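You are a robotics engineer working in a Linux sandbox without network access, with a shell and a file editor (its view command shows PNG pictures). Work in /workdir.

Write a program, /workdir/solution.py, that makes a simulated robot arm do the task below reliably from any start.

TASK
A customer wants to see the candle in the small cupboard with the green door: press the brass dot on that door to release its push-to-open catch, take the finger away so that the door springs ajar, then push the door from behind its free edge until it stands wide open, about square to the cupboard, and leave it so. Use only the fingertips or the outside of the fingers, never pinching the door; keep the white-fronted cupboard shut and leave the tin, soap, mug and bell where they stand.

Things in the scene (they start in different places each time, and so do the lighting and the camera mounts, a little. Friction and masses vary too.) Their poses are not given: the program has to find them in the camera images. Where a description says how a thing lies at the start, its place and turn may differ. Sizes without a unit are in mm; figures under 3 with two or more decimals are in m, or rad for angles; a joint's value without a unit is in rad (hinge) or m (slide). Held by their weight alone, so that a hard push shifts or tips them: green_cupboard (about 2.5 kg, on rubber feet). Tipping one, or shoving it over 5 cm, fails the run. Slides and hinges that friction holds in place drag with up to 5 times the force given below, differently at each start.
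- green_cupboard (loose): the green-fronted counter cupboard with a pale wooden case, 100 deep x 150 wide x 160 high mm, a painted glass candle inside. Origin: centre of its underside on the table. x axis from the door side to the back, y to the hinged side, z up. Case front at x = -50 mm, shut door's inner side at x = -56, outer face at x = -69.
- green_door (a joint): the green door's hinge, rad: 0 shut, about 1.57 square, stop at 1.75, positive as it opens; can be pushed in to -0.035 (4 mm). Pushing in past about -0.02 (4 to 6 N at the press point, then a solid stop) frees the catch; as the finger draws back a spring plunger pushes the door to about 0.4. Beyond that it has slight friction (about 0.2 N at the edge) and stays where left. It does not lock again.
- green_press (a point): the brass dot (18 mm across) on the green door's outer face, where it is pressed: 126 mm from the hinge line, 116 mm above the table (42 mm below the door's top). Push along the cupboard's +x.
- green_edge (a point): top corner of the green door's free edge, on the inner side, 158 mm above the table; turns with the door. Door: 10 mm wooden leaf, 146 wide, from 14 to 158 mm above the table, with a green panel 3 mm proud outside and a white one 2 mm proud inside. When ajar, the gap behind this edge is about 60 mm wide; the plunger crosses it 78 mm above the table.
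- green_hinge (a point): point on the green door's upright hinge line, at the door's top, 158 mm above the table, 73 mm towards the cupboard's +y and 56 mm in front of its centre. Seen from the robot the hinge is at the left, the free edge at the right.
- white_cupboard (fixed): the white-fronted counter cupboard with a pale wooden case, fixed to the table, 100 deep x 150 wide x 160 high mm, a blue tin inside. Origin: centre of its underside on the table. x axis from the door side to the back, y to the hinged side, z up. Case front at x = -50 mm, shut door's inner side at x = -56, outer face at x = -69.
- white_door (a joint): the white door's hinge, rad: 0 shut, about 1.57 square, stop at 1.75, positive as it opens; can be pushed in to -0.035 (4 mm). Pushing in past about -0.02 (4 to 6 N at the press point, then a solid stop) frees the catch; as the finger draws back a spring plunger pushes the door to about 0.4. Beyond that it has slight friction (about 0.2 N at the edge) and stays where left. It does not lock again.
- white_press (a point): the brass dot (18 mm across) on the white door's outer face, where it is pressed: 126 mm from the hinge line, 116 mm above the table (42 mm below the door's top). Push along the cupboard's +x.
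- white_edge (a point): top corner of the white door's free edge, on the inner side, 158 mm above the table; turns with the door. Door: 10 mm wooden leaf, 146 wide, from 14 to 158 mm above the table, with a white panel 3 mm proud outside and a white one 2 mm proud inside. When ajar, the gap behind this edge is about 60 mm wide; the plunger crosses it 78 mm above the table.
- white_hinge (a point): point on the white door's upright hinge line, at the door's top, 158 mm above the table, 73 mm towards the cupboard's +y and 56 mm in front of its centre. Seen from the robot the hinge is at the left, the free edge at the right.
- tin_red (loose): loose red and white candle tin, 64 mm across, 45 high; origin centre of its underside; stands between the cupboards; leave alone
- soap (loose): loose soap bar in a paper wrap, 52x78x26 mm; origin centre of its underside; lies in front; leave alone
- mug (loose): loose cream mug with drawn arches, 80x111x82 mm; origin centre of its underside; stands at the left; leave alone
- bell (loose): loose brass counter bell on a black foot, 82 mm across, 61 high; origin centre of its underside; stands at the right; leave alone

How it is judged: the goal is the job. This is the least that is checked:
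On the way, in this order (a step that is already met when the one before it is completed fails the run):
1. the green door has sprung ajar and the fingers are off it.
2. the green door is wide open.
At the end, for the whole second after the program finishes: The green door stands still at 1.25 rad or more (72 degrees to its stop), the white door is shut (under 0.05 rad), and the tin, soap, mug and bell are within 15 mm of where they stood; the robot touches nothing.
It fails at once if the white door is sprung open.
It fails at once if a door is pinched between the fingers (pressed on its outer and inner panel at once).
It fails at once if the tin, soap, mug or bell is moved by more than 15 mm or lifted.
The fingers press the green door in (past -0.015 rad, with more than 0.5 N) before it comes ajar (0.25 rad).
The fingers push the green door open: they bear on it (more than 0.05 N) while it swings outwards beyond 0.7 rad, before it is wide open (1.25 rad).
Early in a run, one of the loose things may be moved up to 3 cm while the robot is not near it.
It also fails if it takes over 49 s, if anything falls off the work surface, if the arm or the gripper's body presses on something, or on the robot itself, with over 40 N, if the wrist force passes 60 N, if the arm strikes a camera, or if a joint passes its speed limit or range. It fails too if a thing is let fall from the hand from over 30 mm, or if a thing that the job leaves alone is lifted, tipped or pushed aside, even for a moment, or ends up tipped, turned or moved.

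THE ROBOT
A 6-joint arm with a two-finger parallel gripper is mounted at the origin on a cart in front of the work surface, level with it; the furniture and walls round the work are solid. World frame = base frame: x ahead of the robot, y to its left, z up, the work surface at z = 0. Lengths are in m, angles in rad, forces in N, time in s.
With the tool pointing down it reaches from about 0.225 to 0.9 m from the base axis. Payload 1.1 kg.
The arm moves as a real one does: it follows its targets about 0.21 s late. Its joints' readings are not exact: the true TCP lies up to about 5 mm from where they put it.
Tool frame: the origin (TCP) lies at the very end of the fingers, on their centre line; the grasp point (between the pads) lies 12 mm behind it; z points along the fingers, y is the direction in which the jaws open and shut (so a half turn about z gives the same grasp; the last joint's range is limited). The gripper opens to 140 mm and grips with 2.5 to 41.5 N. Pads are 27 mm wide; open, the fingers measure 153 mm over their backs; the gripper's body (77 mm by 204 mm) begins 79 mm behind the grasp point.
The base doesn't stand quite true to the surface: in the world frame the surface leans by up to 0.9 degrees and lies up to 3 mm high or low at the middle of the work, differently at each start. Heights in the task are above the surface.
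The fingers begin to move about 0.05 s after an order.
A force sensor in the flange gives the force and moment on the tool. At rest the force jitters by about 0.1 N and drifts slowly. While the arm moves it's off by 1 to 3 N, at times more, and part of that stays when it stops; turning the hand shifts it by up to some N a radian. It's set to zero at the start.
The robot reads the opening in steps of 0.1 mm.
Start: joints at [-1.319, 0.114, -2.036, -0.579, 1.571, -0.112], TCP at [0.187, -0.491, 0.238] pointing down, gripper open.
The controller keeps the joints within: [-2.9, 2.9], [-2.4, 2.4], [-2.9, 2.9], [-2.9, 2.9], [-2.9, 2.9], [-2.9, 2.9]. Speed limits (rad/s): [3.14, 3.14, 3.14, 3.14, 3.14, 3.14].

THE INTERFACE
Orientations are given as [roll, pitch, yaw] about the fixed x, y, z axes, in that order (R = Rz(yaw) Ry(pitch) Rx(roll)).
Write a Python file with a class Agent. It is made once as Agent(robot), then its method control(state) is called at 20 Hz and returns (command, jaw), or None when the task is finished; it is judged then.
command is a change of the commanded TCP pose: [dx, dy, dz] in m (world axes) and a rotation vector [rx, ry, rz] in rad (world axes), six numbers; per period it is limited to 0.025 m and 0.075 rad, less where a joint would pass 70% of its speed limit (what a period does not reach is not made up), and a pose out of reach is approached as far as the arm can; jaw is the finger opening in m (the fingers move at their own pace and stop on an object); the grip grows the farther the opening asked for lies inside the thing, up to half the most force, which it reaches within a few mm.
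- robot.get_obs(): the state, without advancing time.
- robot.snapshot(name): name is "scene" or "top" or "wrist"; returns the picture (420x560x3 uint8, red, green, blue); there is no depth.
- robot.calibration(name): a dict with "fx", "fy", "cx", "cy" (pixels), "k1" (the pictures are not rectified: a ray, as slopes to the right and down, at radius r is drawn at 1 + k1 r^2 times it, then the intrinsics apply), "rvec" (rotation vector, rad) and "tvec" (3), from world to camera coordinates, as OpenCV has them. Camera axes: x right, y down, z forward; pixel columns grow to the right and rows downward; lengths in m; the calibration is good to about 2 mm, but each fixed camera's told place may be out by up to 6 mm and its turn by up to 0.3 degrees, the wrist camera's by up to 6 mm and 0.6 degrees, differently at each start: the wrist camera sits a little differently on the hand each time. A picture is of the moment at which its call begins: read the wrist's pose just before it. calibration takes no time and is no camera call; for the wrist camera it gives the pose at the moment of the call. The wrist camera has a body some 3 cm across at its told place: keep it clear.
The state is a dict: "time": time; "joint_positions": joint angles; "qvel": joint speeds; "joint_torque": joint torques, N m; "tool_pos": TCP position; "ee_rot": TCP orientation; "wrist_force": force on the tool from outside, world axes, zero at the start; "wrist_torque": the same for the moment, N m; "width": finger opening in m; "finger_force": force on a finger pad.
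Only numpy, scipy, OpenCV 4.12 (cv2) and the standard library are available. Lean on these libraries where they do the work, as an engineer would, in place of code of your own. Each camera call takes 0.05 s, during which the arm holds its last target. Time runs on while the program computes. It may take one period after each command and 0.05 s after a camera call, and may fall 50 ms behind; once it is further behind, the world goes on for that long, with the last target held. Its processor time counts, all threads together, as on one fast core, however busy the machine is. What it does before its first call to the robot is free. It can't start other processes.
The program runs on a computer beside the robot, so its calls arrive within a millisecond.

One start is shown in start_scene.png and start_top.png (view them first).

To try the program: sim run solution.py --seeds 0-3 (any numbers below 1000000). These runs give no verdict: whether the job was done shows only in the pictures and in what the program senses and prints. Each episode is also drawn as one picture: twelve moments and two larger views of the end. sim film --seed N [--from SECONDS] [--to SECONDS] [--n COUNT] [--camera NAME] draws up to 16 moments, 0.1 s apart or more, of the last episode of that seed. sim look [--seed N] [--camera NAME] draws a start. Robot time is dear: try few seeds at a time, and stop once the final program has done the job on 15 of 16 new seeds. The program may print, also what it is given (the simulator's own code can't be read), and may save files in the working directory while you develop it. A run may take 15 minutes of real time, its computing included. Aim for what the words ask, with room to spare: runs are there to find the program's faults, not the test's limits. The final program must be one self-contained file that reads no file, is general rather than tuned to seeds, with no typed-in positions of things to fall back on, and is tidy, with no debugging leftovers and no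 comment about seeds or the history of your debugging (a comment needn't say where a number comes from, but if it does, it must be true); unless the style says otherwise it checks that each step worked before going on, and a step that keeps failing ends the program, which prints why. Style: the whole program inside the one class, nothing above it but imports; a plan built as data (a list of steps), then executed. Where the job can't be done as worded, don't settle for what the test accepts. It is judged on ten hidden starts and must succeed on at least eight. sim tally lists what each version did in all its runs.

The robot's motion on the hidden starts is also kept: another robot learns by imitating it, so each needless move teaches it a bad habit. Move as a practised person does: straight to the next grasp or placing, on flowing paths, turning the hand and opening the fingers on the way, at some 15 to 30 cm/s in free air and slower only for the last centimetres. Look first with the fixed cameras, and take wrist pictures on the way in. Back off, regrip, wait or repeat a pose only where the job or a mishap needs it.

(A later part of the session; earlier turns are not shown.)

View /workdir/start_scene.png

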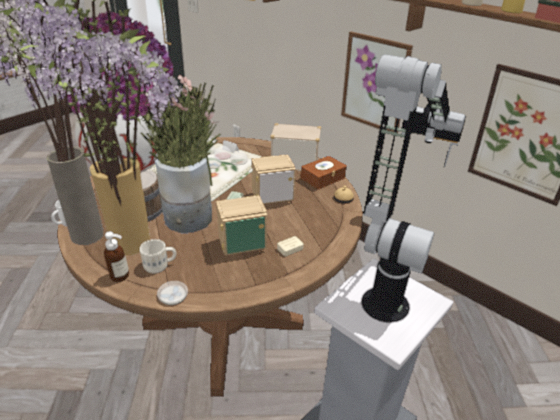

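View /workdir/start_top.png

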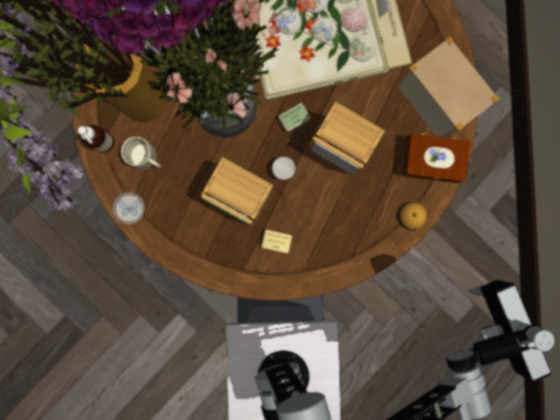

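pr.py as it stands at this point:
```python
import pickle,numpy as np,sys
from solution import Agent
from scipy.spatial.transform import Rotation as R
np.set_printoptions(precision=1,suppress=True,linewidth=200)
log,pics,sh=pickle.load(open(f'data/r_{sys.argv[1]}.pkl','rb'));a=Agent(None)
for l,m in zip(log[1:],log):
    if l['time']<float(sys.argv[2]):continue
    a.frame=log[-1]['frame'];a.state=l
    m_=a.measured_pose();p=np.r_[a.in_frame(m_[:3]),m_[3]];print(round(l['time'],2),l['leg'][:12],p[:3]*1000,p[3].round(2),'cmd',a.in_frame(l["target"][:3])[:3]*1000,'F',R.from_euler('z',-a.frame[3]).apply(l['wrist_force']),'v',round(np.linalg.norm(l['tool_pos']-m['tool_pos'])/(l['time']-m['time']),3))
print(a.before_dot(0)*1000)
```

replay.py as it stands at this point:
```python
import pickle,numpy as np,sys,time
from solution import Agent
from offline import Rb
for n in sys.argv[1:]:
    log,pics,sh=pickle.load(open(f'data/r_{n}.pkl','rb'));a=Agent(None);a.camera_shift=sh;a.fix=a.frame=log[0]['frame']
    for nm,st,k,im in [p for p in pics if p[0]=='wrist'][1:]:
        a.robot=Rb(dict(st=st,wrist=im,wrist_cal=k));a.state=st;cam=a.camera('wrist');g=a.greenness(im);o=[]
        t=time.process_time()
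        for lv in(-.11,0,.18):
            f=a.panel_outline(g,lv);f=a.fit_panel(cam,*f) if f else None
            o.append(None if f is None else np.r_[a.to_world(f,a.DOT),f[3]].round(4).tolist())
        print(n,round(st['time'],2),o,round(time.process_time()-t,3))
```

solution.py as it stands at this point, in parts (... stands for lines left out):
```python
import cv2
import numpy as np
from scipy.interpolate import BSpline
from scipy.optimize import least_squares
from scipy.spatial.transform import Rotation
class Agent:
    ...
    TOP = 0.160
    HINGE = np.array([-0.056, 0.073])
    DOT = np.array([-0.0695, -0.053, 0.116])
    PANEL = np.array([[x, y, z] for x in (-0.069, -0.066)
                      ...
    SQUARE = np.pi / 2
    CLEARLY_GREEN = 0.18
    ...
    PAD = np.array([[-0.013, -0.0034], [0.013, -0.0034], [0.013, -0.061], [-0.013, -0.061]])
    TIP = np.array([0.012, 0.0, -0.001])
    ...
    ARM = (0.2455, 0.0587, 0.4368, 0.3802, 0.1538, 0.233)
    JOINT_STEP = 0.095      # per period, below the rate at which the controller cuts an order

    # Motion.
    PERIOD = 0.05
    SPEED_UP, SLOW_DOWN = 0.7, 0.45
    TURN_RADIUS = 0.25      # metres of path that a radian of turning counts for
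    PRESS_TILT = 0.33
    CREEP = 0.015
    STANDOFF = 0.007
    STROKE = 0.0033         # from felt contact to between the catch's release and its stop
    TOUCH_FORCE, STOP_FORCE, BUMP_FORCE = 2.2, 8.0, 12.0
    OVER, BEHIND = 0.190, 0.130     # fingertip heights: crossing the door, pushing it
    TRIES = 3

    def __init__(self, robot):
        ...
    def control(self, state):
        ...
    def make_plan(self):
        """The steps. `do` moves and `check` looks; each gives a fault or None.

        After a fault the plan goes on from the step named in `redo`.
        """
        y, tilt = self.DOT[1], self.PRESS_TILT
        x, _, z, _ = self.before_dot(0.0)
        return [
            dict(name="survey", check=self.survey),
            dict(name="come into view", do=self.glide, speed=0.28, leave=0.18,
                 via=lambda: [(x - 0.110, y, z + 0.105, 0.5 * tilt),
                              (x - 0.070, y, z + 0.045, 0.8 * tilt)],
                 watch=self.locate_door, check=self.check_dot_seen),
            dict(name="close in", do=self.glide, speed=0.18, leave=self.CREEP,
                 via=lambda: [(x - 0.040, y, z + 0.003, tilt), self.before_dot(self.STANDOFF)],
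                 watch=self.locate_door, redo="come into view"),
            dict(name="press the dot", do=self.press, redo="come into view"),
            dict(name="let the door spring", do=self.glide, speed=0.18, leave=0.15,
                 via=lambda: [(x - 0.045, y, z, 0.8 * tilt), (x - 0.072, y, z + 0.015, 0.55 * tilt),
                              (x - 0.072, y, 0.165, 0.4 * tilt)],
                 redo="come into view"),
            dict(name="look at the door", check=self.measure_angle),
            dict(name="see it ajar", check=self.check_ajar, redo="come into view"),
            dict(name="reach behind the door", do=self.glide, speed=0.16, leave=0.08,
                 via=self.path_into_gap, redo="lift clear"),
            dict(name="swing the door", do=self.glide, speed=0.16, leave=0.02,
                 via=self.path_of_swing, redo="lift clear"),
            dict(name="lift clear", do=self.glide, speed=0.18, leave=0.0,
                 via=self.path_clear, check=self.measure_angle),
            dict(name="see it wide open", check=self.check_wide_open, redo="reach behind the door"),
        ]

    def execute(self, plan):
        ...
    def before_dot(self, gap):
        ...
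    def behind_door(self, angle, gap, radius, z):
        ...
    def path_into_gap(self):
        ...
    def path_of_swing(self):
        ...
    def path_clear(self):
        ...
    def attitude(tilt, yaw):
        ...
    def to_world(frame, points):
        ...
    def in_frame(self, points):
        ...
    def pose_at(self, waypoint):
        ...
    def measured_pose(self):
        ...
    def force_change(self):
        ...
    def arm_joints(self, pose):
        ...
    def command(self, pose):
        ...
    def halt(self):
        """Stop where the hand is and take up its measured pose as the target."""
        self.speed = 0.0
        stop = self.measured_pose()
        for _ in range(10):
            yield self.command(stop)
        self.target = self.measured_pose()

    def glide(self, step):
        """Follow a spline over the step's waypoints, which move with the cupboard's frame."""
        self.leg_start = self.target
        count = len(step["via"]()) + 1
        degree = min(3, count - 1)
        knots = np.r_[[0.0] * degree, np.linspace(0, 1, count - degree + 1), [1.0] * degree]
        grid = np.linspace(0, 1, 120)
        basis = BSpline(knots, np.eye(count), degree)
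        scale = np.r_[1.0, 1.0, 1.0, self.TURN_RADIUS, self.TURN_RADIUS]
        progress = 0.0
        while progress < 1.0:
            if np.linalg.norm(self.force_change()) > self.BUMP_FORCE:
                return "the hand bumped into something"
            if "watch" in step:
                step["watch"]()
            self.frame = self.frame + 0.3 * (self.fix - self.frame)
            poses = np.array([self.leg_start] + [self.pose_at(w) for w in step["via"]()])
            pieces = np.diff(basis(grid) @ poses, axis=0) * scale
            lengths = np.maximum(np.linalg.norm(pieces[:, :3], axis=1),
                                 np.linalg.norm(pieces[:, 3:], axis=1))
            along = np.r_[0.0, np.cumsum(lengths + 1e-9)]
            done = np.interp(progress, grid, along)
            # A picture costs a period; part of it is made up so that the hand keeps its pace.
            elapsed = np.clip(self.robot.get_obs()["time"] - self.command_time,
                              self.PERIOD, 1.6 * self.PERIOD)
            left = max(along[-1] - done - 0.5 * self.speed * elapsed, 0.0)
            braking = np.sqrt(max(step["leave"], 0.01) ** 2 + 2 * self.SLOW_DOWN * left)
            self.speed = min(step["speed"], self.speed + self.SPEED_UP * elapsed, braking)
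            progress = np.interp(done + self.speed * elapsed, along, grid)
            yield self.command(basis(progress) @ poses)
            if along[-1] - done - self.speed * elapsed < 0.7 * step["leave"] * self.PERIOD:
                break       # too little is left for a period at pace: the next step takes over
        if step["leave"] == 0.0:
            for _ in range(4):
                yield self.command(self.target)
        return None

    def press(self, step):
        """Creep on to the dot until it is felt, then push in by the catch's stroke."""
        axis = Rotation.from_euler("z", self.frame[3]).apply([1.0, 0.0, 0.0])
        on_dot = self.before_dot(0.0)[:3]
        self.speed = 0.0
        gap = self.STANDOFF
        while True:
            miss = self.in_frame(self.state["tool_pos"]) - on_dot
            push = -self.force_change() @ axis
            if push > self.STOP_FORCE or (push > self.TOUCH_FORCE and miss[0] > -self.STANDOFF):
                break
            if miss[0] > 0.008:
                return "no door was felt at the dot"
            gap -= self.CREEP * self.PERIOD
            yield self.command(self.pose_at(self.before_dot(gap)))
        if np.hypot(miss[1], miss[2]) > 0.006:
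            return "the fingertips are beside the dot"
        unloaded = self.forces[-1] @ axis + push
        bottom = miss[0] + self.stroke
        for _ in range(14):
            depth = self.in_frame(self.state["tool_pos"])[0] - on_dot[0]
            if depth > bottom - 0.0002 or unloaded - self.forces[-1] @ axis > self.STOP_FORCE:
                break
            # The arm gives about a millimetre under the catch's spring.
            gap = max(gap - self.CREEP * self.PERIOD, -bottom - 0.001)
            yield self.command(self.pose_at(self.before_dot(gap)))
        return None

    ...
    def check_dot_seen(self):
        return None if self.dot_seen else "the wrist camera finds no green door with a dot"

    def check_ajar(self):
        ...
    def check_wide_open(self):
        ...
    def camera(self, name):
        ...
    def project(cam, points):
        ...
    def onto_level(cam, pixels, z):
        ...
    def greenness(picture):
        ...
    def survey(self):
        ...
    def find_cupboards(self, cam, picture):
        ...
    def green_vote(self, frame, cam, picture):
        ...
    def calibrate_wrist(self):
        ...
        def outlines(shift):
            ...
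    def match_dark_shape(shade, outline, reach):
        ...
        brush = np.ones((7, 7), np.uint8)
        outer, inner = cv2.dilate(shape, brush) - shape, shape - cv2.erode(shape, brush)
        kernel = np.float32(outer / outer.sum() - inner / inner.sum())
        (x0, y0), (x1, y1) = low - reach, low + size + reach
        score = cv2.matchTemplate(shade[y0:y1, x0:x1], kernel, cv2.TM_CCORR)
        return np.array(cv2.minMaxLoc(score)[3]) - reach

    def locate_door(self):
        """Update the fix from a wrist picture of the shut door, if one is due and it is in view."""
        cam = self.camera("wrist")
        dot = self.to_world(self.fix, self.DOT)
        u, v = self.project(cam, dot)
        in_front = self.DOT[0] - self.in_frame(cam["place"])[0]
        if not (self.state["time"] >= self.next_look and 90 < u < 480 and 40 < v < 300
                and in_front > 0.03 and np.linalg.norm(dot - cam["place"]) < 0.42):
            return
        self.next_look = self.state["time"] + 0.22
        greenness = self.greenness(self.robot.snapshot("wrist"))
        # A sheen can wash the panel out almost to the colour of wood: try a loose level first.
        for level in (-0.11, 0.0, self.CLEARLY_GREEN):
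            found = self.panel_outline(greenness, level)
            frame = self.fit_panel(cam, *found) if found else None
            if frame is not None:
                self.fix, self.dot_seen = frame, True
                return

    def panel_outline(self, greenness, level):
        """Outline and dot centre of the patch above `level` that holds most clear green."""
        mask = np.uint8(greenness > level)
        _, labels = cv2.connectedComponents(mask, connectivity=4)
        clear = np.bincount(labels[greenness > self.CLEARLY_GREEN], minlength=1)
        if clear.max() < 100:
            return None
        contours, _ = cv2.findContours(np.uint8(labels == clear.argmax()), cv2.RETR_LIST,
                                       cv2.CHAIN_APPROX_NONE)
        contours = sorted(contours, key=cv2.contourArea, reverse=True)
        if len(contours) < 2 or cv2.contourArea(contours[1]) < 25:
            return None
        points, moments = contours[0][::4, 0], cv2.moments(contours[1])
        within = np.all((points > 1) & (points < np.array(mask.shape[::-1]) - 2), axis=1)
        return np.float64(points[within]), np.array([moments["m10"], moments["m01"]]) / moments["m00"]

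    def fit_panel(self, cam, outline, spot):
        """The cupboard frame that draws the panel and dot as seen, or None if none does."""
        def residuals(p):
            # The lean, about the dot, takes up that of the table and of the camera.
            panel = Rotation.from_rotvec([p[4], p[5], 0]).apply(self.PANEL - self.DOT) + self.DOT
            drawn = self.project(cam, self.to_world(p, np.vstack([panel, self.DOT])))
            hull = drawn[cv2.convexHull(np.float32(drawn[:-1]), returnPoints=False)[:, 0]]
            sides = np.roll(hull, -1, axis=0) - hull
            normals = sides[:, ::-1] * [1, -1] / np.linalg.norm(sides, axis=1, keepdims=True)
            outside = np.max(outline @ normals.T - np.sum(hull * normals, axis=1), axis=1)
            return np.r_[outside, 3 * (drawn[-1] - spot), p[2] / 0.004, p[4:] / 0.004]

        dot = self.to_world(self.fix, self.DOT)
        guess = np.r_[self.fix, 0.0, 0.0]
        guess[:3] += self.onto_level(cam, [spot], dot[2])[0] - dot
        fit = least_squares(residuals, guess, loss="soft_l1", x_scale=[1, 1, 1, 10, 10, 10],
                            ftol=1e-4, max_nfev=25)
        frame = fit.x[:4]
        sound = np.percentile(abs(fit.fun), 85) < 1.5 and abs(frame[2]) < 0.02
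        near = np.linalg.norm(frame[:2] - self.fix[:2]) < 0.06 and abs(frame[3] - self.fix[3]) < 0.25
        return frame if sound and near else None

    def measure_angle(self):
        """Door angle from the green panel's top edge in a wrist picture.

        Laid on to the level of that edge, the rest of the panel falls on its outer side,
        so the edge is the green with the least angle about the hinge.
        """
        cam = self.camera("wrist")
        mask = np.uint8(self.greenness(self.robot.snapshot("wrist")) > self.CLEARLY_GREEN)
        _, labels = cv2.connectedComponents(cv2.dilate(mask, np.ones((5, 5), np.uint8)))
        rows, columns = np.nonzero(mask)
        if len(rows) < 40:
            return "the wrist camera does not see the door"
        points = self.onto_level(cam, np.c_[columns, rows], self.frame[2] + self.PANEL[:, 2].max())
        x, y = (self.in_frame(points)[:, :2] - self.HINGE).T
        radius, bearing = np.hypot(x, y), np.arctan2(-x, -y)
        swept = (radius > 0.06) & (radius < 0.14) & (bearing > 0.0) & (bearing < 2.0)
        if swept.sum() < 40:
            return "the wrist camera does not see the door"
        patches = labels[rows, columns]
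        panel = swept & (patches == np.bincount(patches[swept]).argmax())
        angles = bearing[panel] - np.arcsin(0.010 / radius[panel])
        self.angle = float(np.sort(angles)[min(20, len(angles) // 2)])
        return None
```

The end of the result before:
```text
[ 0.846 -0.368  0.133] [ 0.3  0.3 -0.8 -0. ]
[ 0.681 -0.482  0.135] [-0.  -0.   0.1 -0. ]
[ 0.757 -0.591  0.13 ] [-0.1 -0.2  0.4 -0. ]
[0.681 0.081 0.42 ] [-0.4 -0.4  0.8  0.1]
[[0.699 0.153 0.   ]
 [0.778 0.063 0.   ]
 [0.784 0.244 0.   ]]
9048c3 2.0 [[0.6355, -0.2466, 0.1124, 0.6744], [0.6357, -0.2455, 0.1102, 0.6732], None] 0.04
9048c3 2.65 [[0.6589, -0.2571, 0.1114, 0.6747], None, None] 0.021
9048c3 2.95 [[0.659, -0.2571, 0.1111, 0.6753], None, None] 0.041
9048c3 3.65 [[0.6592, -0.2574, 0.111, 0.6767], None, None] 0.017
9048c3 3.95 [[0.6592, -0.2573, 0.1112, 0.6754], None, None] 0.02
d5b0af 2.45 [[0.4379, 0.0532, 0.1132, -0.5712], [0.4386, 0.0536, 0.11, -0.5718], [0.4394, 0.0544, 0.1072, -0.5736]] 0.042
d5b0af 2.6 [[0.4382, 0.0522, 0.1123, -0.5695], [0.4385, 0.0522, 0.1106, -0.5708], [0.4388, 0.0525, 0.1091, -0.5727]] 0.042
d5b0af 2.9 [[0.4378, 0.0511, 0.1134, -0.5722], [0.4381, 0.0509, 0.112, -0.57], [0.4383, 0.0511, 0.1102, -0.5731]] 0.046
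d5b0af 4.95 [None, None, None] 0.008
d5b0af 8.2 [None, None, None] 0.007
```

```bash
cd /workdir; sim film --seed 1 --from 1.6 --to 2.7 --n 12 --camera top; python3 pr.py 9048c3 1.5 | head -24
```

```text
picture: /workdir/pics/part_1_1.png
1.5 come into vi [-345.   -13.4  217.8] 0.11 cmd [-283.8  -27.3  207.7] F [5.  3.7 0.2] v 0.247
1.55 come into vi [-333.   -16.2  216.1] 0.12 cmd [-271.4  -30.1  205.3] F [5.6 4.6 0.8] v 0.249
1.6 come into vi [-320.9  -19.1  214.3] 0.12 cmd [-258.8  -32.9  202.7] F [ 5.6  5.8 -0.3] v 0.25
1.65 come into vi [-308.8  -21.9  212.4] 0.13 cmd [-246.1  -35.7  199.9] F [5.6 6.  0.3] v 0.252
1.7 come into vi [-296.6  -24.7  210.4] 0.14 cmd [-233.1  -38.5  196.7] F [4.3 4.9 0.3] v 0.255
1.75 come into vi [-284.2  -27.6  208.2] 0.15 cmd [-219.9  -41.3  193.1] F [5.2 5.7 0.2] v 0.257
1.8 come into vi [-271.7  -30.4  205.8] 0.15 cmd [-206.8  -44.1  189. ] F [5.3 6.7 1.9] v 0.26
1.85 come into vi [-259.1  -33.3  203.2] 0.16 cmd [-193.8  -46.6  184.4] F [6.2 5.8 3.1] v 0.264
1.9 come into vi [-246.3  -36.1  200.2] 0.17 cmd [-181.5  -48.9  179.1] F [6.  5.8 2. ] v 0.269
1.95 come into vi [-233.4  -39.   197. ] 0.18 cmd [-170.7  -50.8  173.5] F [6.7 6.2 0.5] v 0.272
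2.0 come into vi [-220.5  -41.7  193.3] 0.19 cmd [-156.6  -52.6  163.3] F [5.6 6.7 0.9] v 0.274
2.1 come into vi [-196.5  -46.4  184.5] 0.21 cmd [-150.5  -53.   156.2] F [5.9 7.  0.9] v 0.26
2.15 come into vi [-186.6  -48.1  180.2] 0.22 cmd [-170.4  -50.3  169.4] F [6.2 8.1 0.9] v 0.219
2.2 come into vi [-177.1  -49.8  175.5] 0.23 cmd [-186.6  -48.1  180.2] F [6.8 6.8 0.5] v 0.215
2.25 come into vi [-170.7  -50.4  170.4] 0.24 cmd [-186.6  -48.1  180.2] F [8.3 6.6 0.1] v 0.164
2.3 come into vi [-170.1  -49.7  168.1] 0.24 cmd [-186.6  -48.1  180.2] F [ 6.1  7.4 -0.7] v 0.05
2.35 come into vi [-172.9  -49.6  170.3] 0.24 cmd [-186.6  -48.1  180.2] F [6.2 7.4 0.3] v 0.07
2.4 come into vi [-176.6  -49.7  174.4] 0.23 cmd [-186.6  -48.1  180.2] F [5.3 7.1 1.7] v 0.112
2.45 come into vi [-179.9  -50.   178.3] 0.23 cmd [-186.6  -48.1  180.2] F [5.  7.1 1.4] v 0.102
2.5 come into vi [-182.3  -50.1  180.9] 0.23 cmd [-186.6  -48.1  180.2] F [5.4 7.6 1.3] v 0.071
2.55 come into vi [-184.   -49.9  182. ] 0.23 cmd [-186.6  -48.1  180.2] F [5.4 7.5 1. ] v 0.041
2.6 come into vi [-185.1  -49.6  182.2] 0.23 cmd [-186.6  -48.1  180.2] F [5.5 7.6 0.8] v 0.024
2.65 come into vi [-185.9  -49.3  181.9] 0.23 cmd [-186.3  -49.8  186.3] F [5.7 7.4 1.3] v 0.016
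2.75 come into vi [-186.6  -48.9  181.4] 0.22 cmd [-186.2  -50.4  190.6] F [5.6 7.3 0.9] v 0.01
```

View /workdir/pics/part_1_1.png

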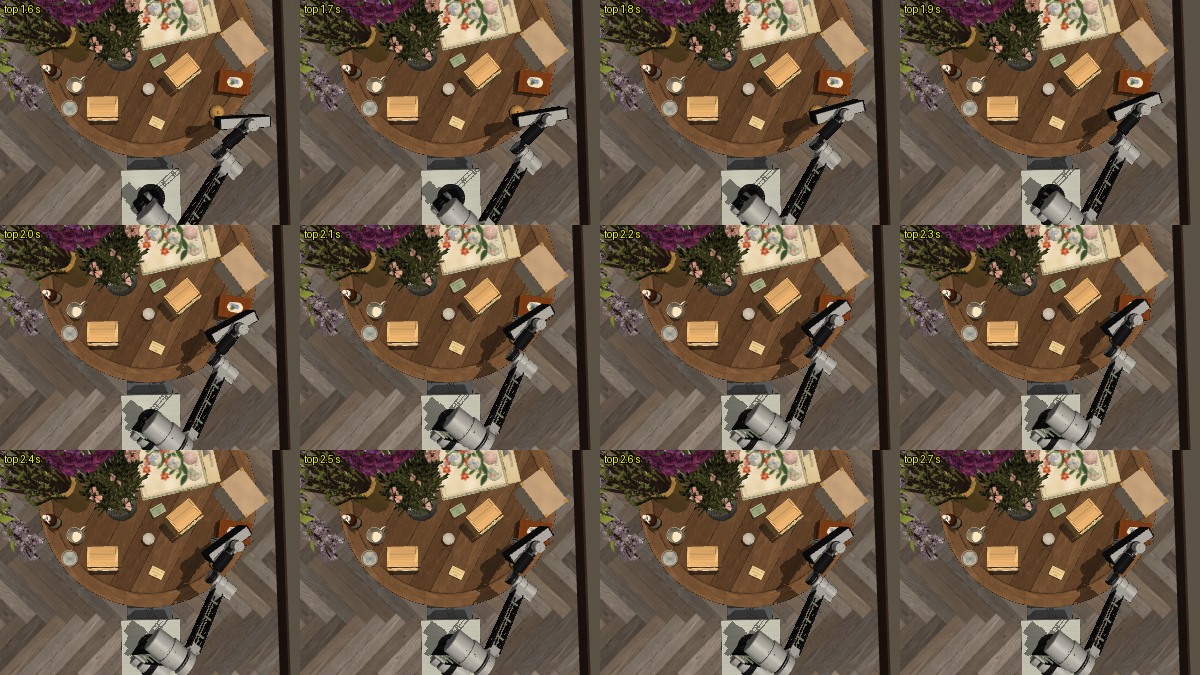

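```bash
cd /workdir; python3 - <<'E'
s=open('solution.py').read()
def rep(a,b):
    global s
    assert s.count(a)==1,a
    s=s.replace(a,b)
i=s.index('    def locate_door');j=s.index('    def measure_angle')
s=s[:i]+'''    def locate_door(self):
        """Update the fix from a wrist picture of the shut door, if one is due and it is in view."""
        cam = self.camera("wrist")
        dot = self.to_world(self.fix, self.DOT)
        u, v = self.project(cam, dot)
        if not (self.state["time"] >= self.next_look and 90 < u < 480 and 30 < v < 300
                and np.linalg.norm(dot - cam["place"]) < 0.42):
            return
        self.next_look = self.state["time"] + 0.22
        greenness = self.greenness(self.robot.snapshot("wrist"))
        # A sheen can wash the panel out almost to the colour of wood: try a loose level first.
        for level in (-0.11, self.CLEARLY_GREEN):
            outline = self.panel_outline(greenness, level)
            frame = None if outline is None else self.fit_panel(cam, outline, greenness.shape)
            if frame is not None:
                self.fix, self.door_seen = frame, True
                return

    def panel_outline(self, greenness, level):
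        """Outline of the patch greener than `level` that holds the most clear green."""
        _, labels = cv2.connectedComponents(np.uint8(greenness > level), connectivity=4)
        clear = np.bincount(labels[greenness > self.CLEARLY_GREEN], minlength=1)
        if clear.max() < 150:
            return None
        contours, _ = cv2.findContours(np.uint8(labels == clear.argmax()), cv2.RETR_EXTERNAL,
                                       cv2.CHAIN_APPROX_NONE)
        return np.float64(contours[0][:, 0])

    def fit_panel(self, cam, outline, shape):
        """The cupboard frame that draws the panel with this outline, or None if none does."""
        limit = np.array(shape[::-1]) - 1.0
        points = outline[np.all((outline > 0) & (outline < limit), axis=1)][::4]
        extent = np.array([outline.min(axis=0), outline.max(axis=0)])

        def residuals(p):
            # The lean, about the dot, takes up that of the table and of the camera.
            panel = Rotation.from_rotvec([p[4], p[5], 0]).apply(self.PANEL - self.DOT) + self.DOT
            drawn = self.project(cam, self.to_world(p, panel))
            hull = drawn[cv2.convexHull(np.float32(drawn), returnPoints=False)[:, 0]]
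            sides = np.roll(hull, -1, axis=0) - hull
            normals = sides[:, ::-1] * [1, -1] / np.linalg.norm(sides, axis=1, keepdims=True)
            outside = np.max(points @ normals.T - np.sum(hull * normals, axis=1), axis=1)
            overhang = np.clip([drawn.min(axis=0), drawn.max(axis=0)], 0, limit) - extent
            return np.r_[outside, 2 * overhang.ravel(), p[2] / 0.004, p[4:] / 0.004]

        # Start with the right end of the panel's top edge laid on that of the outline.
        corner = self.to_world(self.fix, self.PANEL[1])
        guess = np.r_[self.fix, 0.0, 0.0]
        guess[:3] += self.onto_level(cam, outline[[np.argmax(outline @ [1, -1])]], corner[2])[0] - corner
        fit = least_squares(residuals, guess, loss="soft_l1", x_scale=[1, 1, 1, 10, 10, 10],
                            ftol=1e-3, max_nfev=25)
        frame = fit.x[:4]
        sound = (np.percentile(abs(fit.fun), 85) < 1.5 and abs(fit.fun[len(points):]).max() < 10
                 and abs(frame[2]) < 0.02)
        near = np.linalg.norm(frame[:2] - self.fix[:2]) < 0.06 and abs(frame[3] - self.fix[3]) < 0.25
        return frame if sound and near else None

'''+s[j:]
s=s.replace("dot_seen","door_seen").replace("finds no green door with a dot","finds no shut green door")
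rep('''do=self.glide, speed=0.28, leave=0.18''','''do=self.glide, speed=0.28, leave=0.15''')
rep('''dict(name="close in", do=self.glide, speed=0.18''','''dict(name="close in", do=self.glide, speed=0.15''')
rep('''        """Stop where the hand is and take up its measured pose as the target."""
        self.speed = 0.0
        stop = self.measured_pose()
''','''        """Come to rest, giving way to any load, and take the measured pose as the target."""
        self.speed = 0.0
        loaded = np.linalg.norm(self.force_change()) > 2 * self.TOUCH_FORCE
        stop = self.measured_pose() if loaded else self.target
''')
rep('''            gap -= self.CREEP * self.PERIOD
''','''            gap -= self.CREEP * self.PERIOD
            self.frame = self.frame + self.EASING * (self.fix - self.frame)
''')
rep("self.frame + 0.3 * (self.fix","self.frame + self.EASING * (self.fix")
rep("    PRESS_TILT = 0.33\n","    EASING = 0.35           # share of a new fix taken up per period\n    PRESS_TILT = 0.33\n")
open('solution.py','w').write(s)
E
sed -i 's/f=a.fit_panel(cam,\*f) if f else None/f=a.fit_panel(cam,f,g.shape) if f is not None else None/; s/(-.11,0,.18)/(-.11,.18)/' replay.py; python3 replay.py 9048c3 d5b0af; python3 mkdbg.py; sim run dbg.py --seeds 0,1,4,7
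```

```text
9048c3 2.0 [[0.6356, -0.2465, 0.1118, 0.6735], None] 0.04
9048c3 2.65 [[0.6588, -0.2571, 0.1112, 0.673], None] 0.057
9048c3 2.95 [[0.6589, -0.2571, 0.1112, 0.6744], None] 0.053
9048c3 3.65 [[0.659, -0.2574, 0.1114, 0.6759], None] 0.032
9048c3 3.95 [[0.6591, -0.2574, 0.1117, 0.6755], None] 0.031
d5b0af 2.45 [[0.4379, 0.0533, 0.1135, -0.5721], [0.4394, 0.0549, 0.1087, -0.5754]] 0.049
d5b0af 2.6 [[0.438, 0.0524, 0.1131, -0.5712], [0.4387, 0.0531, 0.1103, -0.5752]] 0.031
d5b0af 2.9 [[0.4377, 0.0511, 0.1137, -0.5726], [0.438, 0.0516, 0.1121, -0.5766]] 0.047
d5b0af 4.95 [None, None] 0.076
d5b0af 8.2 [None, None] 0.085
seed 0: ran (9.9 s)
  peaks (forces smoothed over 0.04 s; joint_speed as a share of its limit): {'wrist_N': 6.29, 'joint_speed': 0.42}
  printed:
    Done: the green door stands open at 1.54 rad.
    d2f37b
    ('survey', [0.51, 0.256, 0.0, 0.209], [2.2, -1.4, 0.7])
    (2.45, 'fix', [0.5007, 0.2561, 0.0051, 0.2263])
    (2.7, 'fix', [0.5011, 0.2559, 0.0039, 0.2297])
    (2.95, 'fix', [0.5017, 0.2544, 0.0036, 0.2314])
    (3.2, 'fix', [0.5051, 0.2371, 0.003, 0.2348])
    (3.45, 'fix', [0.5052, 0.2368, 0.0032, 0.2348])
    (5.35, 'angle', None, 0.401)
    (8.45, 'angle', None, 1.541)
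seed 1: ran (9.6 s)
  peaks (forces smoothed over 0.04 s; joint_speed as a share of its limit): {'wrist_N': 5.8, 'joint_speed': 0.24}
  printed:
    Done: the green door stands open at 1.56 rad.
    9048c3
    ('survey', [0.658, -0.152, 0.0, 0.698], [1.2, 3.9, -0.3])
    (2.0, 'fix', [0.6566, -0.1618, -0.0036, 0.6735])
    (2.25, 'fix', [0.6569, -0.1626, -0.0041, 0.6742])
    (2.5, 'fix', [0.6802, -0.173, -0.0042, 0.6742])
    (2.75, 'fix', [0.6802, -0.1733, -0.0041, 0.674])
    (4.9, 'angle', None, 0.358)
    (8.15, 'angle', None, 1.56)
seed 4: ran (10.35 s)
  peaks (forces smoothed over 0.04 s; joint_speed as a share of its limit): {'wrist_N': 6.99, 'joint_speed': 0.3}
  printed:
    Done: the green door stands open at 1.55 rad.
    c92717
    ('survey', [0.622, 0.228, 0.0, -0.209], [-2.5, -0.1, -5.5])
    (2.7, 'fix', [0.6389, 0.2198, 0.0004, -0.2114])
    (2.95, 'fix', [0.6402, 0.2199, -0.0014, -0.2027])
    (3.2, 'fix', [0.6404, 0.2188, -0.0006, -0.202])
    (3.45, 'fix', [0.6405, 0.2185, -0.0003, -0.2015])
    (3.7, 'fix', [0.6405, 0.2181, -0.0003, -0.203])
    (5.65, 'angle', None, 0.32)
    (8.9, 'angle', None, 1.545)
seed 7: ran (22.35 s)
  peaks (forces smoothed over 0.04 s; joint_speed as a share of its limit): {'wrist_N': 15.48, 'joint_speed': 0.34}
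  printed:
    let the door spring: the hand bumped into something
    press the dot: no door was felt at the dot
    see it ajar: the door has not sprung ajar (-0.00 rad)
    see it ajar: the door has not sprung ajar (-0.00 rad)
    press the dot: no door was felt at the dot
    see it ajar: the door has not sprung ajar (-0.00 rad)
    Giving up: 'see it ajar' failed 3 times.
    14eaec
    ('survey', [0.642, -0.228, 0.0, -0.349], [-1.1, 1.5, 0.6])
    (1.45, 'fix', [0.6331, -0.2278, -0.0022, -0.36])
    (1.7, 'fix', [0.6344, -0.228, -0.0048, -0.3538])
    (1.95, 'fix', [0.634, -0.2295, -0.003, -0.3525])
    (2.2, 'fix', [0.6344, -0.2297, -0.0031, -0.3497])
    (2.45, 'fix', [0.6344, -0.2302, -0.0023, -0.3516])
    (3.55, 'fix', [0.624, -0.237, -0.0028, -0.3124])
    (3.8, 'fix', [0.6214, -0.2377, -0.0018, -0.3384])
    (4.05, 'fix', [0.606, -0.2407, -0.0028, -0.503])
    (4.3, 'fix', [0.5901, -0.2417, -0.0028, -0.6784])
    (4.55, 'fix', [0.59, -0.2413, -0.0036, -0.6856])
    (4.8, 'fix', [0.5904, -0.2411, -0.0031, -0.6859])
    (6.7, 'fix', [0.5979, -0.2413, -0.0025, -0.6073])
    (6.95, 'MISS', [0.5979, -0.2413, -0.0025, -0.6073])
    (7.2, 'fix', [0.5901, -0.2412, -0.0021, -0.6851])
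    (7.45, 'fix', [0.5903, -0.241, -0.0037, -0.6864])
    (7.7, 'fix', [0.5906, -0.2409, -0.0035, -0.6862])
    (7.95, 'fix', [0.5907, -0.241, -0.003, -0.6877])
    (9.95, 'angle', None, -0.0)
    (10.5, 'fix', [0.5905, -0.2407, -0.0025, -0.6862])
    (10.75, 'fix', [0.5907, -0.2407, -0.0033, -0.6855])
    (11.0, 'fix', [0.5906, -0.2406, -0.0037, -0.6864])
    (11.25, 'fix', [0.5907, -0.2407, -0.0031, -0.6861])
    (11.5, 'fix', [0.5906, -0.2411, -0.0029, -0.6878])
    (13.5, 'angle', None, -0.001)
    (14.05, 'fix', [0.5906, -0.2407, -0.0031, -0.6864])
    (14.3, 'fix', [0.5906, -0.2407, -0.0031, -0.686])
    (14.55, 'fix', [0.5906, -0.2407, -0.0038, -0.6863])
    (14.8, 'fix', [0.5906, -0.2407, -0.0031, -0.687])
    (15.05, 'fix', [0.5906, -0.2411, -0.0032, -0.6875])
    (17.0, 'fix', [0.5979, -0.2414, -0.0022, -0.6068])
    (17.25, 'fix', [0.5967, -0.2407, -0.0057, -0.6216])
    (17.5, 'fix', [0.5901, -0.2412, -0.0017, -0.6842])
    (17.75, 'fix', [0.5902, -0.241, -0.0032, -0.6871])
    (18.0, 'fix', [0.5906, -0.2408, -0.0035, -0.6853])
    (18.25, 'fix', [0.5906, -0.2411, -0.0032, -0.688])
    (20.4, 'angle', None, -0.002)
seed 0 drawn, picture: /workdir/pics/film_15_0.png
seed 1 drawn, picture: /workdir/pics/film_15_1.png
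seed 4 drawn, picture: /workdir/pics/film_15_4.png
seed 7 drawn, picture: /workdir/pics/film_15_7.png
4 run
```

```bash
cd /workdir; sim film --seed 7 --from 2.0 --to 3.5 --n 16 --camera wrist; python3 pr.py 14eaec 1.8 | head -42; python3 pr.py d2f37b 2.6 | head -36
```

View /workdir/pics/film_15_7.png

```text
picture: /workdir/pics/part_2_7.png
1.8 come into vi [-115.8 -100.5  191.1] 0.21 cmd [-102.2  -62.7  160.3] F [-1.8 -1.1  0.6] v 0.243
1.85 come into vi [-114.   -91.7  186.5] 0.22 cmd [-99.4 -61.3 155.4] F [-3.6 -1.7  0.1] v 0.202
1.9 close in [-111.   -83.6  181.7] 0.23 cmd [-95.1 -59.9 149.3] F [-2.7  0.9 -0.2] v 0.198
1.95 close in [-107.7  -76.7  175.9] 0.24 cmd [-87.8 -57.6 140.2] F [-2.7  1.4 -1. ] v 0.191
2.05 close in [-101.8  -67.4  163.5] 0.26 cmd [-82.8 -56.2 134.9] F [-2.7  0.6 -0.2] v 0.166
2.1 close in [-98.9 -64.4 158.3] 0.26 cmd [-77.5 -54.7 129.9] F [-3.7 -0.7 -0.2] v 0.133
2.15 close in [-95.6 -62.  153.1] 0.27 cmd [-71.9 -53.  125.2] F [-3.3 -0.  -1.3] v 0.133
2.2 close in [-91.7 -60.  147.6] 0.28 cmd [-62.  -50.1 118.8] F [-3.7 -1.1 -0.6] v 0.141
2.3 close in [-83.  -56.5 136.9] 0.29 cmd [-55.8 -48.2 115.8] F [-2.9 -0.2 -0.7] v 0.142
2.35 close in [-78.9 -55.1 132.4] 0.3 cmd [-50.5 -46.5 113.8] F [-4.5 -0.3 -0.3] v 0.125
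2.4 close in [-73.8 -53.5 128.6] 0.31 cmd [-46.  -45.  112.5] F [-4.1 -0.2  0.3] v 0.132
2.45 close in [-68.2 -51.7 124.9] 0.31 cmd [-41.2 -43.5 111.9] F [-3.2  0.4  0.2] v 0.138
2.55 close in [-57.9 -48.5 118.5] 0.32 cmd [-39.4 -43.  111.8] F [-3.8 -0.4 -0.4] v 0.126
2.6 close in [-53.7 -47.2 116.5] 0.32 cmd [-38.5 -42.7 111.8] F [-3.3 -0.9 -0.3] v 0.097
2.65 press the do [-49.7 -46.1 115.2] 0.33 cmd [-37.6 -42.4 111.9] F [-3.4 -0.3 -0.1] v 0.087
2.7 press the do [-46.1 -45.1 114.5] 0.33 cmd [-36.9 -42.2 111.9] F [-2.8  0.2  0.7] v 0.075
2.75 press the do [-43.3 -44.4 114.1] 0.33 cmd [-36.2 -42.  112. ] F [-2.8  0.1 -0.1] v 0.06
2.8 press the do [-41.  -43.8 114. ] 0.33 cmd [-35.5 -41.7 112. ] F [-3.6 -0.3 -0.1] v 0.047
2.85 press the do [-39.2 -43.3 114. ] 0.33 cmd [-34.7 -41.5 112. ] F [-3.2  0.1 -0.1] v 0.038
2.9 press the do [-38.3 -43.2 113.7] 0.33 cmd [-34.  -41.3 112. ] F [-9.5 -2.6  3.8] v 0.019
2.95 press the do [-37.3 -43.  113.6] 0.33 cmd [-33.5 -41.1 112. ] F [-7.8 -2.4  3.2] v 0.02
3.0 press the do [-36.3 -42.7 113.6] 0.33 cmd [-33.5 -41.1 112. ] F [-7.7 -2.6  3.4] v 0.022
3.05 let the door [-35.5 -42.5 113.5] 0.33 cmd [-35.5 -42.5 113.5] F [-14.4  -4.1   8.2] v 0.016
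3.1 let the door [-35.2 -42.5 113.4] 0.33 cmd [-35.5 -42.5 113.5] F [-16.   -5.1   9.6] v 0.007
3.15 let the door [-34.9 -42.5 113.5] 0.33 cmd [-35.5 -42.5 113.5] F [-14.4  -4.7   7.9] v 0.005
3.2 let the door [-35.  -42.5 113.5] 0.33 cmd [-35.5 -42.5 113.5] F [-14.8  -4.6   8.2] v 0.001
3.25 let the door [-35.  -42.5 113.5] 0.33 cmd [-35.5 -42.5 113.5] F [-14.   -4.7   6.8] v 0.001
3.3 let the door [-35.1 -42.5 113.6] 0.33 cmd [-35.5 -42.5 113.5] F [-12.5  -4.    5.8] v 0.002
3.35 let the door [-35.2 -42.5 113.6] 0.33 cmd [-35.5 -42.5 113.5] F [-11.4  -3.9   4.7] v 0.002
3.4 let the door [-35.2 -42.5 113.6] 0.33 cmd [-35.5 -42.5 113.5] F [-10.7  -3.9   4.5] v 0.001
3.45 let the door [-35.2 -42.5 113.6] 0.33 cmd [-35.5 -42.5 113.5] F [-10.2  -3.8   4.1] v 0.001
3.5 let the door [-35.3 -42.5 113.6] 0.33 cmd [-35.5 -42.5 113.5] F [-10.1  -3.8   3.8] v 0.0
3.55 come into vi [-35.3 -42.5 113.6] 0.33 cmd [-38.3 -43.7 116.7] F [-9.9 -4.   3.8] v 0.0
3.65 come into vi [-35.3 -42.5 113.6] 0.33 cmd [-41.3 -45.2 119.8] F [-9.7 -3.8  3.7] v 0.0
3.7 come into vi [-35.5 -42.5 113.8] 0.33 cmd [-45.5 -47.4 124.1] F [-6.6 -3.1 -0.3] v 0.005
3.75 come into vi [-36.5 -42.8 114.1] 0.33 cmd [-50.8 -50.2 129.5] F [-5.3 -2.3 -2.5] v 0.023
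3.8 come into vi [-38.8 -43.4 114.9] 0.32 cmd [-62.6 -56.  141.1] F [-4.7 -0.9 -3.8] v 0.049
3.9 come into vi [-43.9 -45.9 121.1] 0.32 cmd [-71.5 -60.4 149.4] F [-5.4 -1.  -1.5] v 0.085
3.95 come into vi [-46.9 -47.7 125.4] 0.31 cmd [-81.3 -65.3 158.4] F [-3.5 -0.5 -1.6] v 0.109
4.0 come into vi [-51.5 -50.2 130.4] 0.31 cmd [-91.  -70.2 166.8] F [-2.9  0.4 -1.8] v 0.146
4.05 come into vi [-57.4 -53.4 137. ] 0.3 cmd [-112.2  -74.1  177. ] F [-3.3  0.7 -1.8] v 0.189
4.15 come into vi [-71.1 -60.9 153.2] 0.28 cmd [-125.6  -75.7  177.1] F [-3.  -2.1  0.2] v 0.224
2.6 come into vi [-208.3 -116.4  192.6] 0.18 cmd [-177.8  -60.   180.8] F [-10.7  -3.   -2.1] v 0.232
2.65 come into vi [-202.3 -105.8  191. ] 0.19 cmd [-171.6  -50.8  177.2] F [-10.   -2.5  -1.6] v 0.246
2.7 come into vi [-196.1  -94.9  189.2] 0.2 cmd [-161.6  -39.4  169.8] F [-10.2  -1.7  -2.5] v 0.254
2.8 come into vi [-184.6  -74.2  184.3] 0.21 cmd [-155.9  -34.7  164.4] F [-9.6 -2.7 -2.8] v 0.242
2.85 come into vi [-179.6  -65.7  181.6] 0.22 cmd [-151.   -32.6  158.3] F [-10.9  -3.8  -1.2] v 0.204
2.9 close in [-173.7  -57.7  178.8] 0.23 cmd [-146.5  -32.6  152.3] F [-10.4  -3.4  -1.1] v 0.206
2.95 close in [-167.8  -50.6  175.1] 0.24 cmd [-138.9  -32.9  143. ] F [-10.3  -2.6  -0.7] v 0.2
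3.05 close in [-157.6  -40.9  165. ] 0.25 cmd [-133.8  -33.2  137.4] F [-10.3  -3.6  -1.8] v 0.174
3.1 close in [-153.1  -38.1  160.4] 0.26 cmd [-128.4  -33.5  132.2] F [-10.4  -2.3  -1.7] v 0.139
3.15 close in [-147.9  -36.3  156.1] 0.27 cmd [-122.7  -33.8  127.3] F [-10.7  -3.   -2.1] v 0.139
3.2 close in [-143.   -35.3  150.9] 0.28 cmd [-113.1  -39.5  120.3] F [-11.4  -3.3  -1.9] v 0.144
3.3 close in [-134.5  -34.6  139.3] 0.29 cmd [-106.8  -43.9  116.7] F [-10.9  -3.4  -3.1] v 0.144
3.35 close in [-130.5  -34.6  134.7] 0.3 cmd [-101.2  -47.   114.3] F [-11.9  -3.7  -2.1] v 0.124
3.4 close in [-125.3  -35.7  130.7] 0.31 cmd [-96.4 -49.1 112.7] F [-12.   -2.9  -1.8] v 0.133
3.45 close in [-119.7  -37.8  126.6] 0.31 cmd [-91.  -50.6 111.6] F [-11.4  -2.8  -1.4] v 0.144
3.55 close in [-109.3  -43.   119.5] 0.32 cmd [-88.9 -51.5 111.3] F [-10.6  -3.7  -3.4] v 0.137
3.6 close in [-105.1  -45.1  117. ] 0.32 cmd [-87.8 -52.  111.2] F [-11.4  -3.3  -3.7] v 0.105
3.65 press the do [-101.1  -46.8  115.4] 0.32 cmd [-86.8 -52.4 111.2] F [-11.2  -3.   -3.2] v 0.093
3.7 press the do [-97.3 -48.4 114.4] 0.33 cmd [-86.  -52.6 111.2] F [-10.8  -3.4  -2.6] v 0.085
3.75 press the do [-94.1 -49.7 113.8] 0.33 cmd [-85.3 -52.7 111.2] F [-10.7  -3.   -3.3] v 0.07
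3.8 press the do [-91.6 -50.7 113.4] 0.33 cmd [-84.5 -52.8 111.2] F [-10.7  -3.7  -2.3] v 0.055
3.85 press the do [-89.6 -51.5 113.2] 0.33 cmd [-83.8 -52.9 111.2] F [-10.9  -3.6  -2.3] v 0.042
3.9 press the do [-88.1 -52.1 113. ] 0.33 cmd [-83.  -52.9 111.2] F [-10.8  -3.6  -3. ] v 0.033
3.95 press the do [-86.8 -52.6 112.9] 0.33 cmd [-82.3 -53.  111.2] F [-11.1  -2.9  -2.7] v 0.028
4.0 press the do [-85.6 -52.9 112.9] 0.33 cmd [-81.5 -53.  111.2] F [-11.4  -2.5  -2.6] v 0.024
4.05 press the do [-84.6 -53.1 113. ] 0.33 cmd [-80.8 -53.  111.2] F [-10.9  -2.8  -2.6] v 0.022
4.1 press the do [-83.8 -53.3 112.8] 0.33 cmd [-80.  -53.  111.2] F [-10.9  -3.1  -2.7] v 0.017
4.15 press the do [-83.  -53.4 112.6] 0.33 cmd [-79.3 -53.  111.2] F [-10.9  -2.9  -2.6] v 0.016
4.2 press the do [-82.2 -53.5 112.4] 0.33 cmd [-78.5 -53.  111.2] F [-10.8  -3.   -2.4] v 0.016
4.25 press the do [-81.5 -53.6 112.3] 0.33 cmd [-77.8 -53.  111.2] F [-10.5  -3.4  -2.3] v 0.016
4.3 press the do [-80.7 -53.6 112.2] 0.33 cmd [-77.  -53.  111.2] F [-10.5  -3.3  -2.8] v 0.015
4.35 press the do [-80.  -53.7 112.1] 0.33 cmd [-76.3 -53.  111.2] F [-11.1  -3.5  -3.3] v 0.015
4.4 press the do [-79.4 -53.7 112. ] 0.33 cmd [-75.5 -53.  111.2] F [-15.2  -3.4  -0.2] v 0.011
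4.45 press the do [-79.  -53.7 111.9] 0.33 cmd [-75.1 -53.  111.2] F [-15.7  -3.8   0.8] v 0.009
4.5 press the do [-78.4 -53.8 111.9] 0.33 cmd [-75.1 -53.  111.2] F [-15.7  -4.3   1.3] v 0.013
4.55 press the do [-77.6 -53.8 111.9] 0.33 cmd [-75.1 -53.  111.2] F [-15.6  -4.2   1.3] v 0.016
Traceback (most recent call last):
  File "/workdir/pr.py", line 9, in <module>
    m_=a.measured_pose();p=np.r_[a.in_frame(m_[:3]),m_[3]];print(round(l['time'],2),l['leg'][:12],p[:3]*1000,p[3].round(2),'cmd',a.in_frame(l["target"][:3])[:3]*1000,'F',R.from_euler('z',-a.frame[3]).apply(l['wrist_force']),'v',round(np.linalg.norm(l['tool_pos']-m['tool_pos'])/(l['time']-m['time']),3))
                                                           ~~~~~^^^^^^^^^^^^^^^^^^^^^^^^^^^^^^^^^^^^^^^^^^^^^^^^^^^^^^^^^^^^^^^^^^^^^^^^^^^^^^^^^^^^^^^^^^^^^^^^^^^^^^^^^^^^^^^^^^^^^^^^^^^^^^^^^^^^^^^^^^^^^^^^^^^^^^^^^^^^^^^^^^^^^^^^^^^^^^^^^^^^^^^^^^^^^^^^^^^^^^^^^^^^^^^^^^^^^^^^^^^^^^^^^^^^^^^^^^^^^^^
BrokenPipeError: [Errno 32] Broken pipe
Exception ignored on flushing sys.stdout:
BrokenPipeError: [Errno 32] Broken pipe
```

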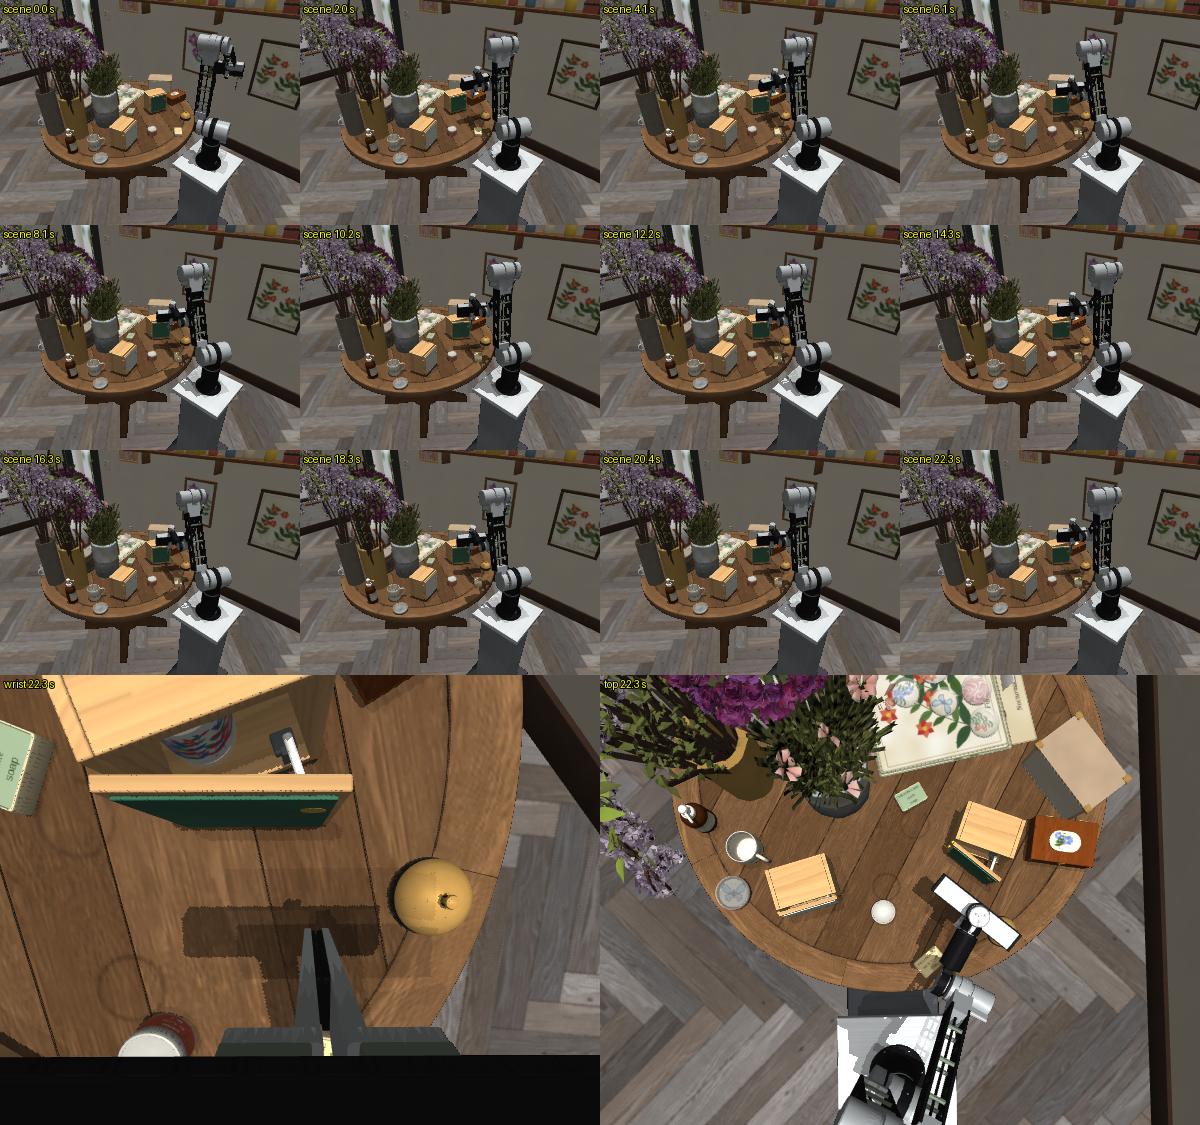

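View /workdir/pics/part_2_7.png

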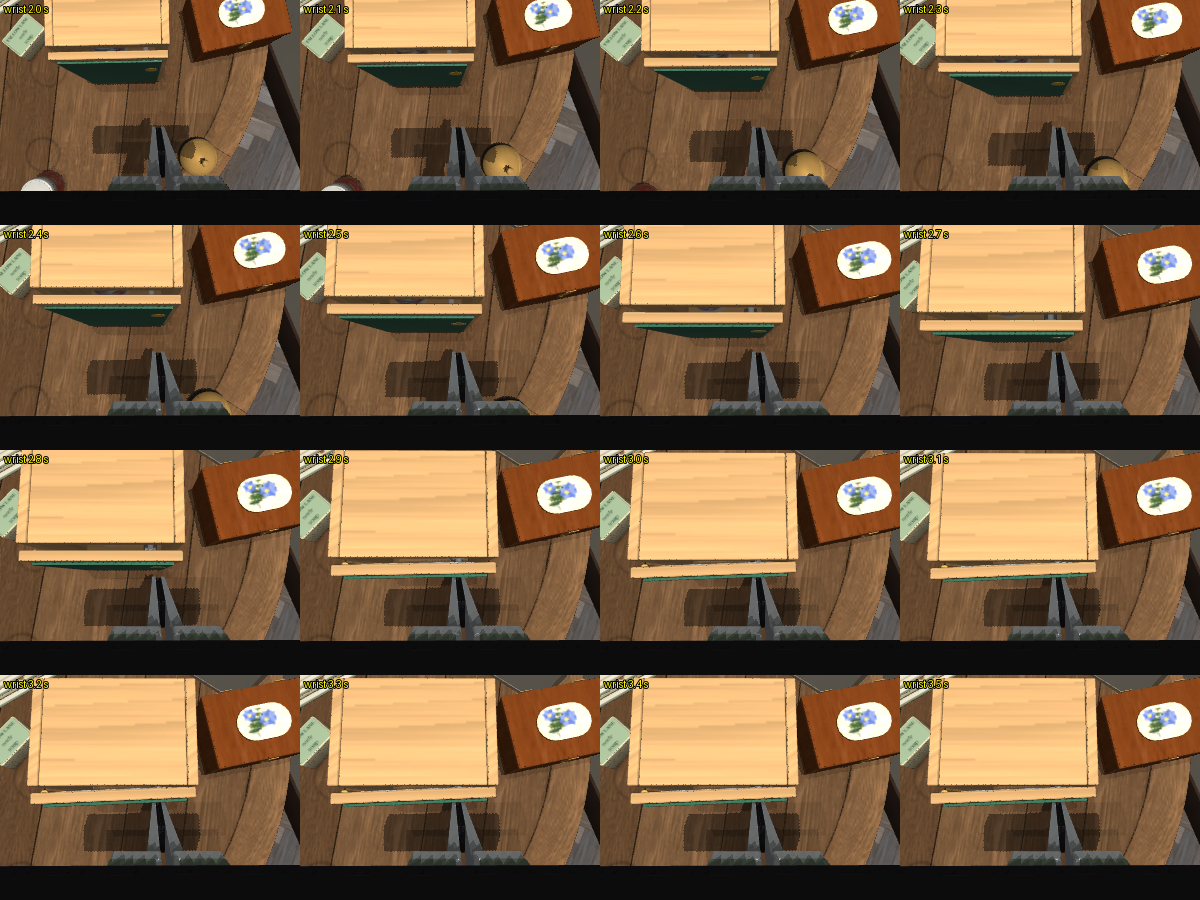

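```bash
cd /workdir; cat > watch.py <<'E'
import numpy as np, cv2, pickle, hashlib
class Agent:
    def __init__(s, robot): s.r=robot; s.prev=None
    def control(s, st):
        if s.prev is None:
            d={'st':st}
            for c in ('scene','top','wrist'):
                d[c+'_cal']=s.r.calibration(c); d[c]=s.r.snapshot(c)
            n=hashlib.md5(d['top'].tobytes()).hexdigest()[:6]
            pickle.dump(d,open(f'/workdir/data/g_{n}.pkl','wb'));print(n)
        im=cv2.GaussianBlur(s.r.snapshot('top'),(5,5),0).astype(int)
        if s.prev is not None:
            m=abs(im-s.prev).max(2)>40
            if m.sum()>25:
                print('moved at',round(st['time'],2),m.sum(),np.argwhere(m).mean(0).round());return None
        s.prev=im
        return None if st['time']>6 else (np.zeros(6),.14)
E
sim run watch.py --seeds 8-19 | grep -v -e peaks -e printed -e drawn
```

```text
seed 8: ran (7.4 s)
    8667e9
seed 9: ran (7.4 s)
    5fa839
seed 10: ran (7.4 s)
    1e8099
seed 11: ran (7.4 s)
    57f336
seed 12: ran (7.4 s)
    e7f0ee
seed 13: ran (7.4 s)
    90c085
seed 14: ran (7.4 s)
    3a3cb6
seed 15: ran (7.4 s)
    bcdc24
seed 16: ran (7.4 s)
    93ce3d
seed 17: ran (7.4 s)
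    0c3fd7
seed 18: ran (7.4 s)
    915439
seed 19: ran (7.4 s)
    7801e1
12 run
```

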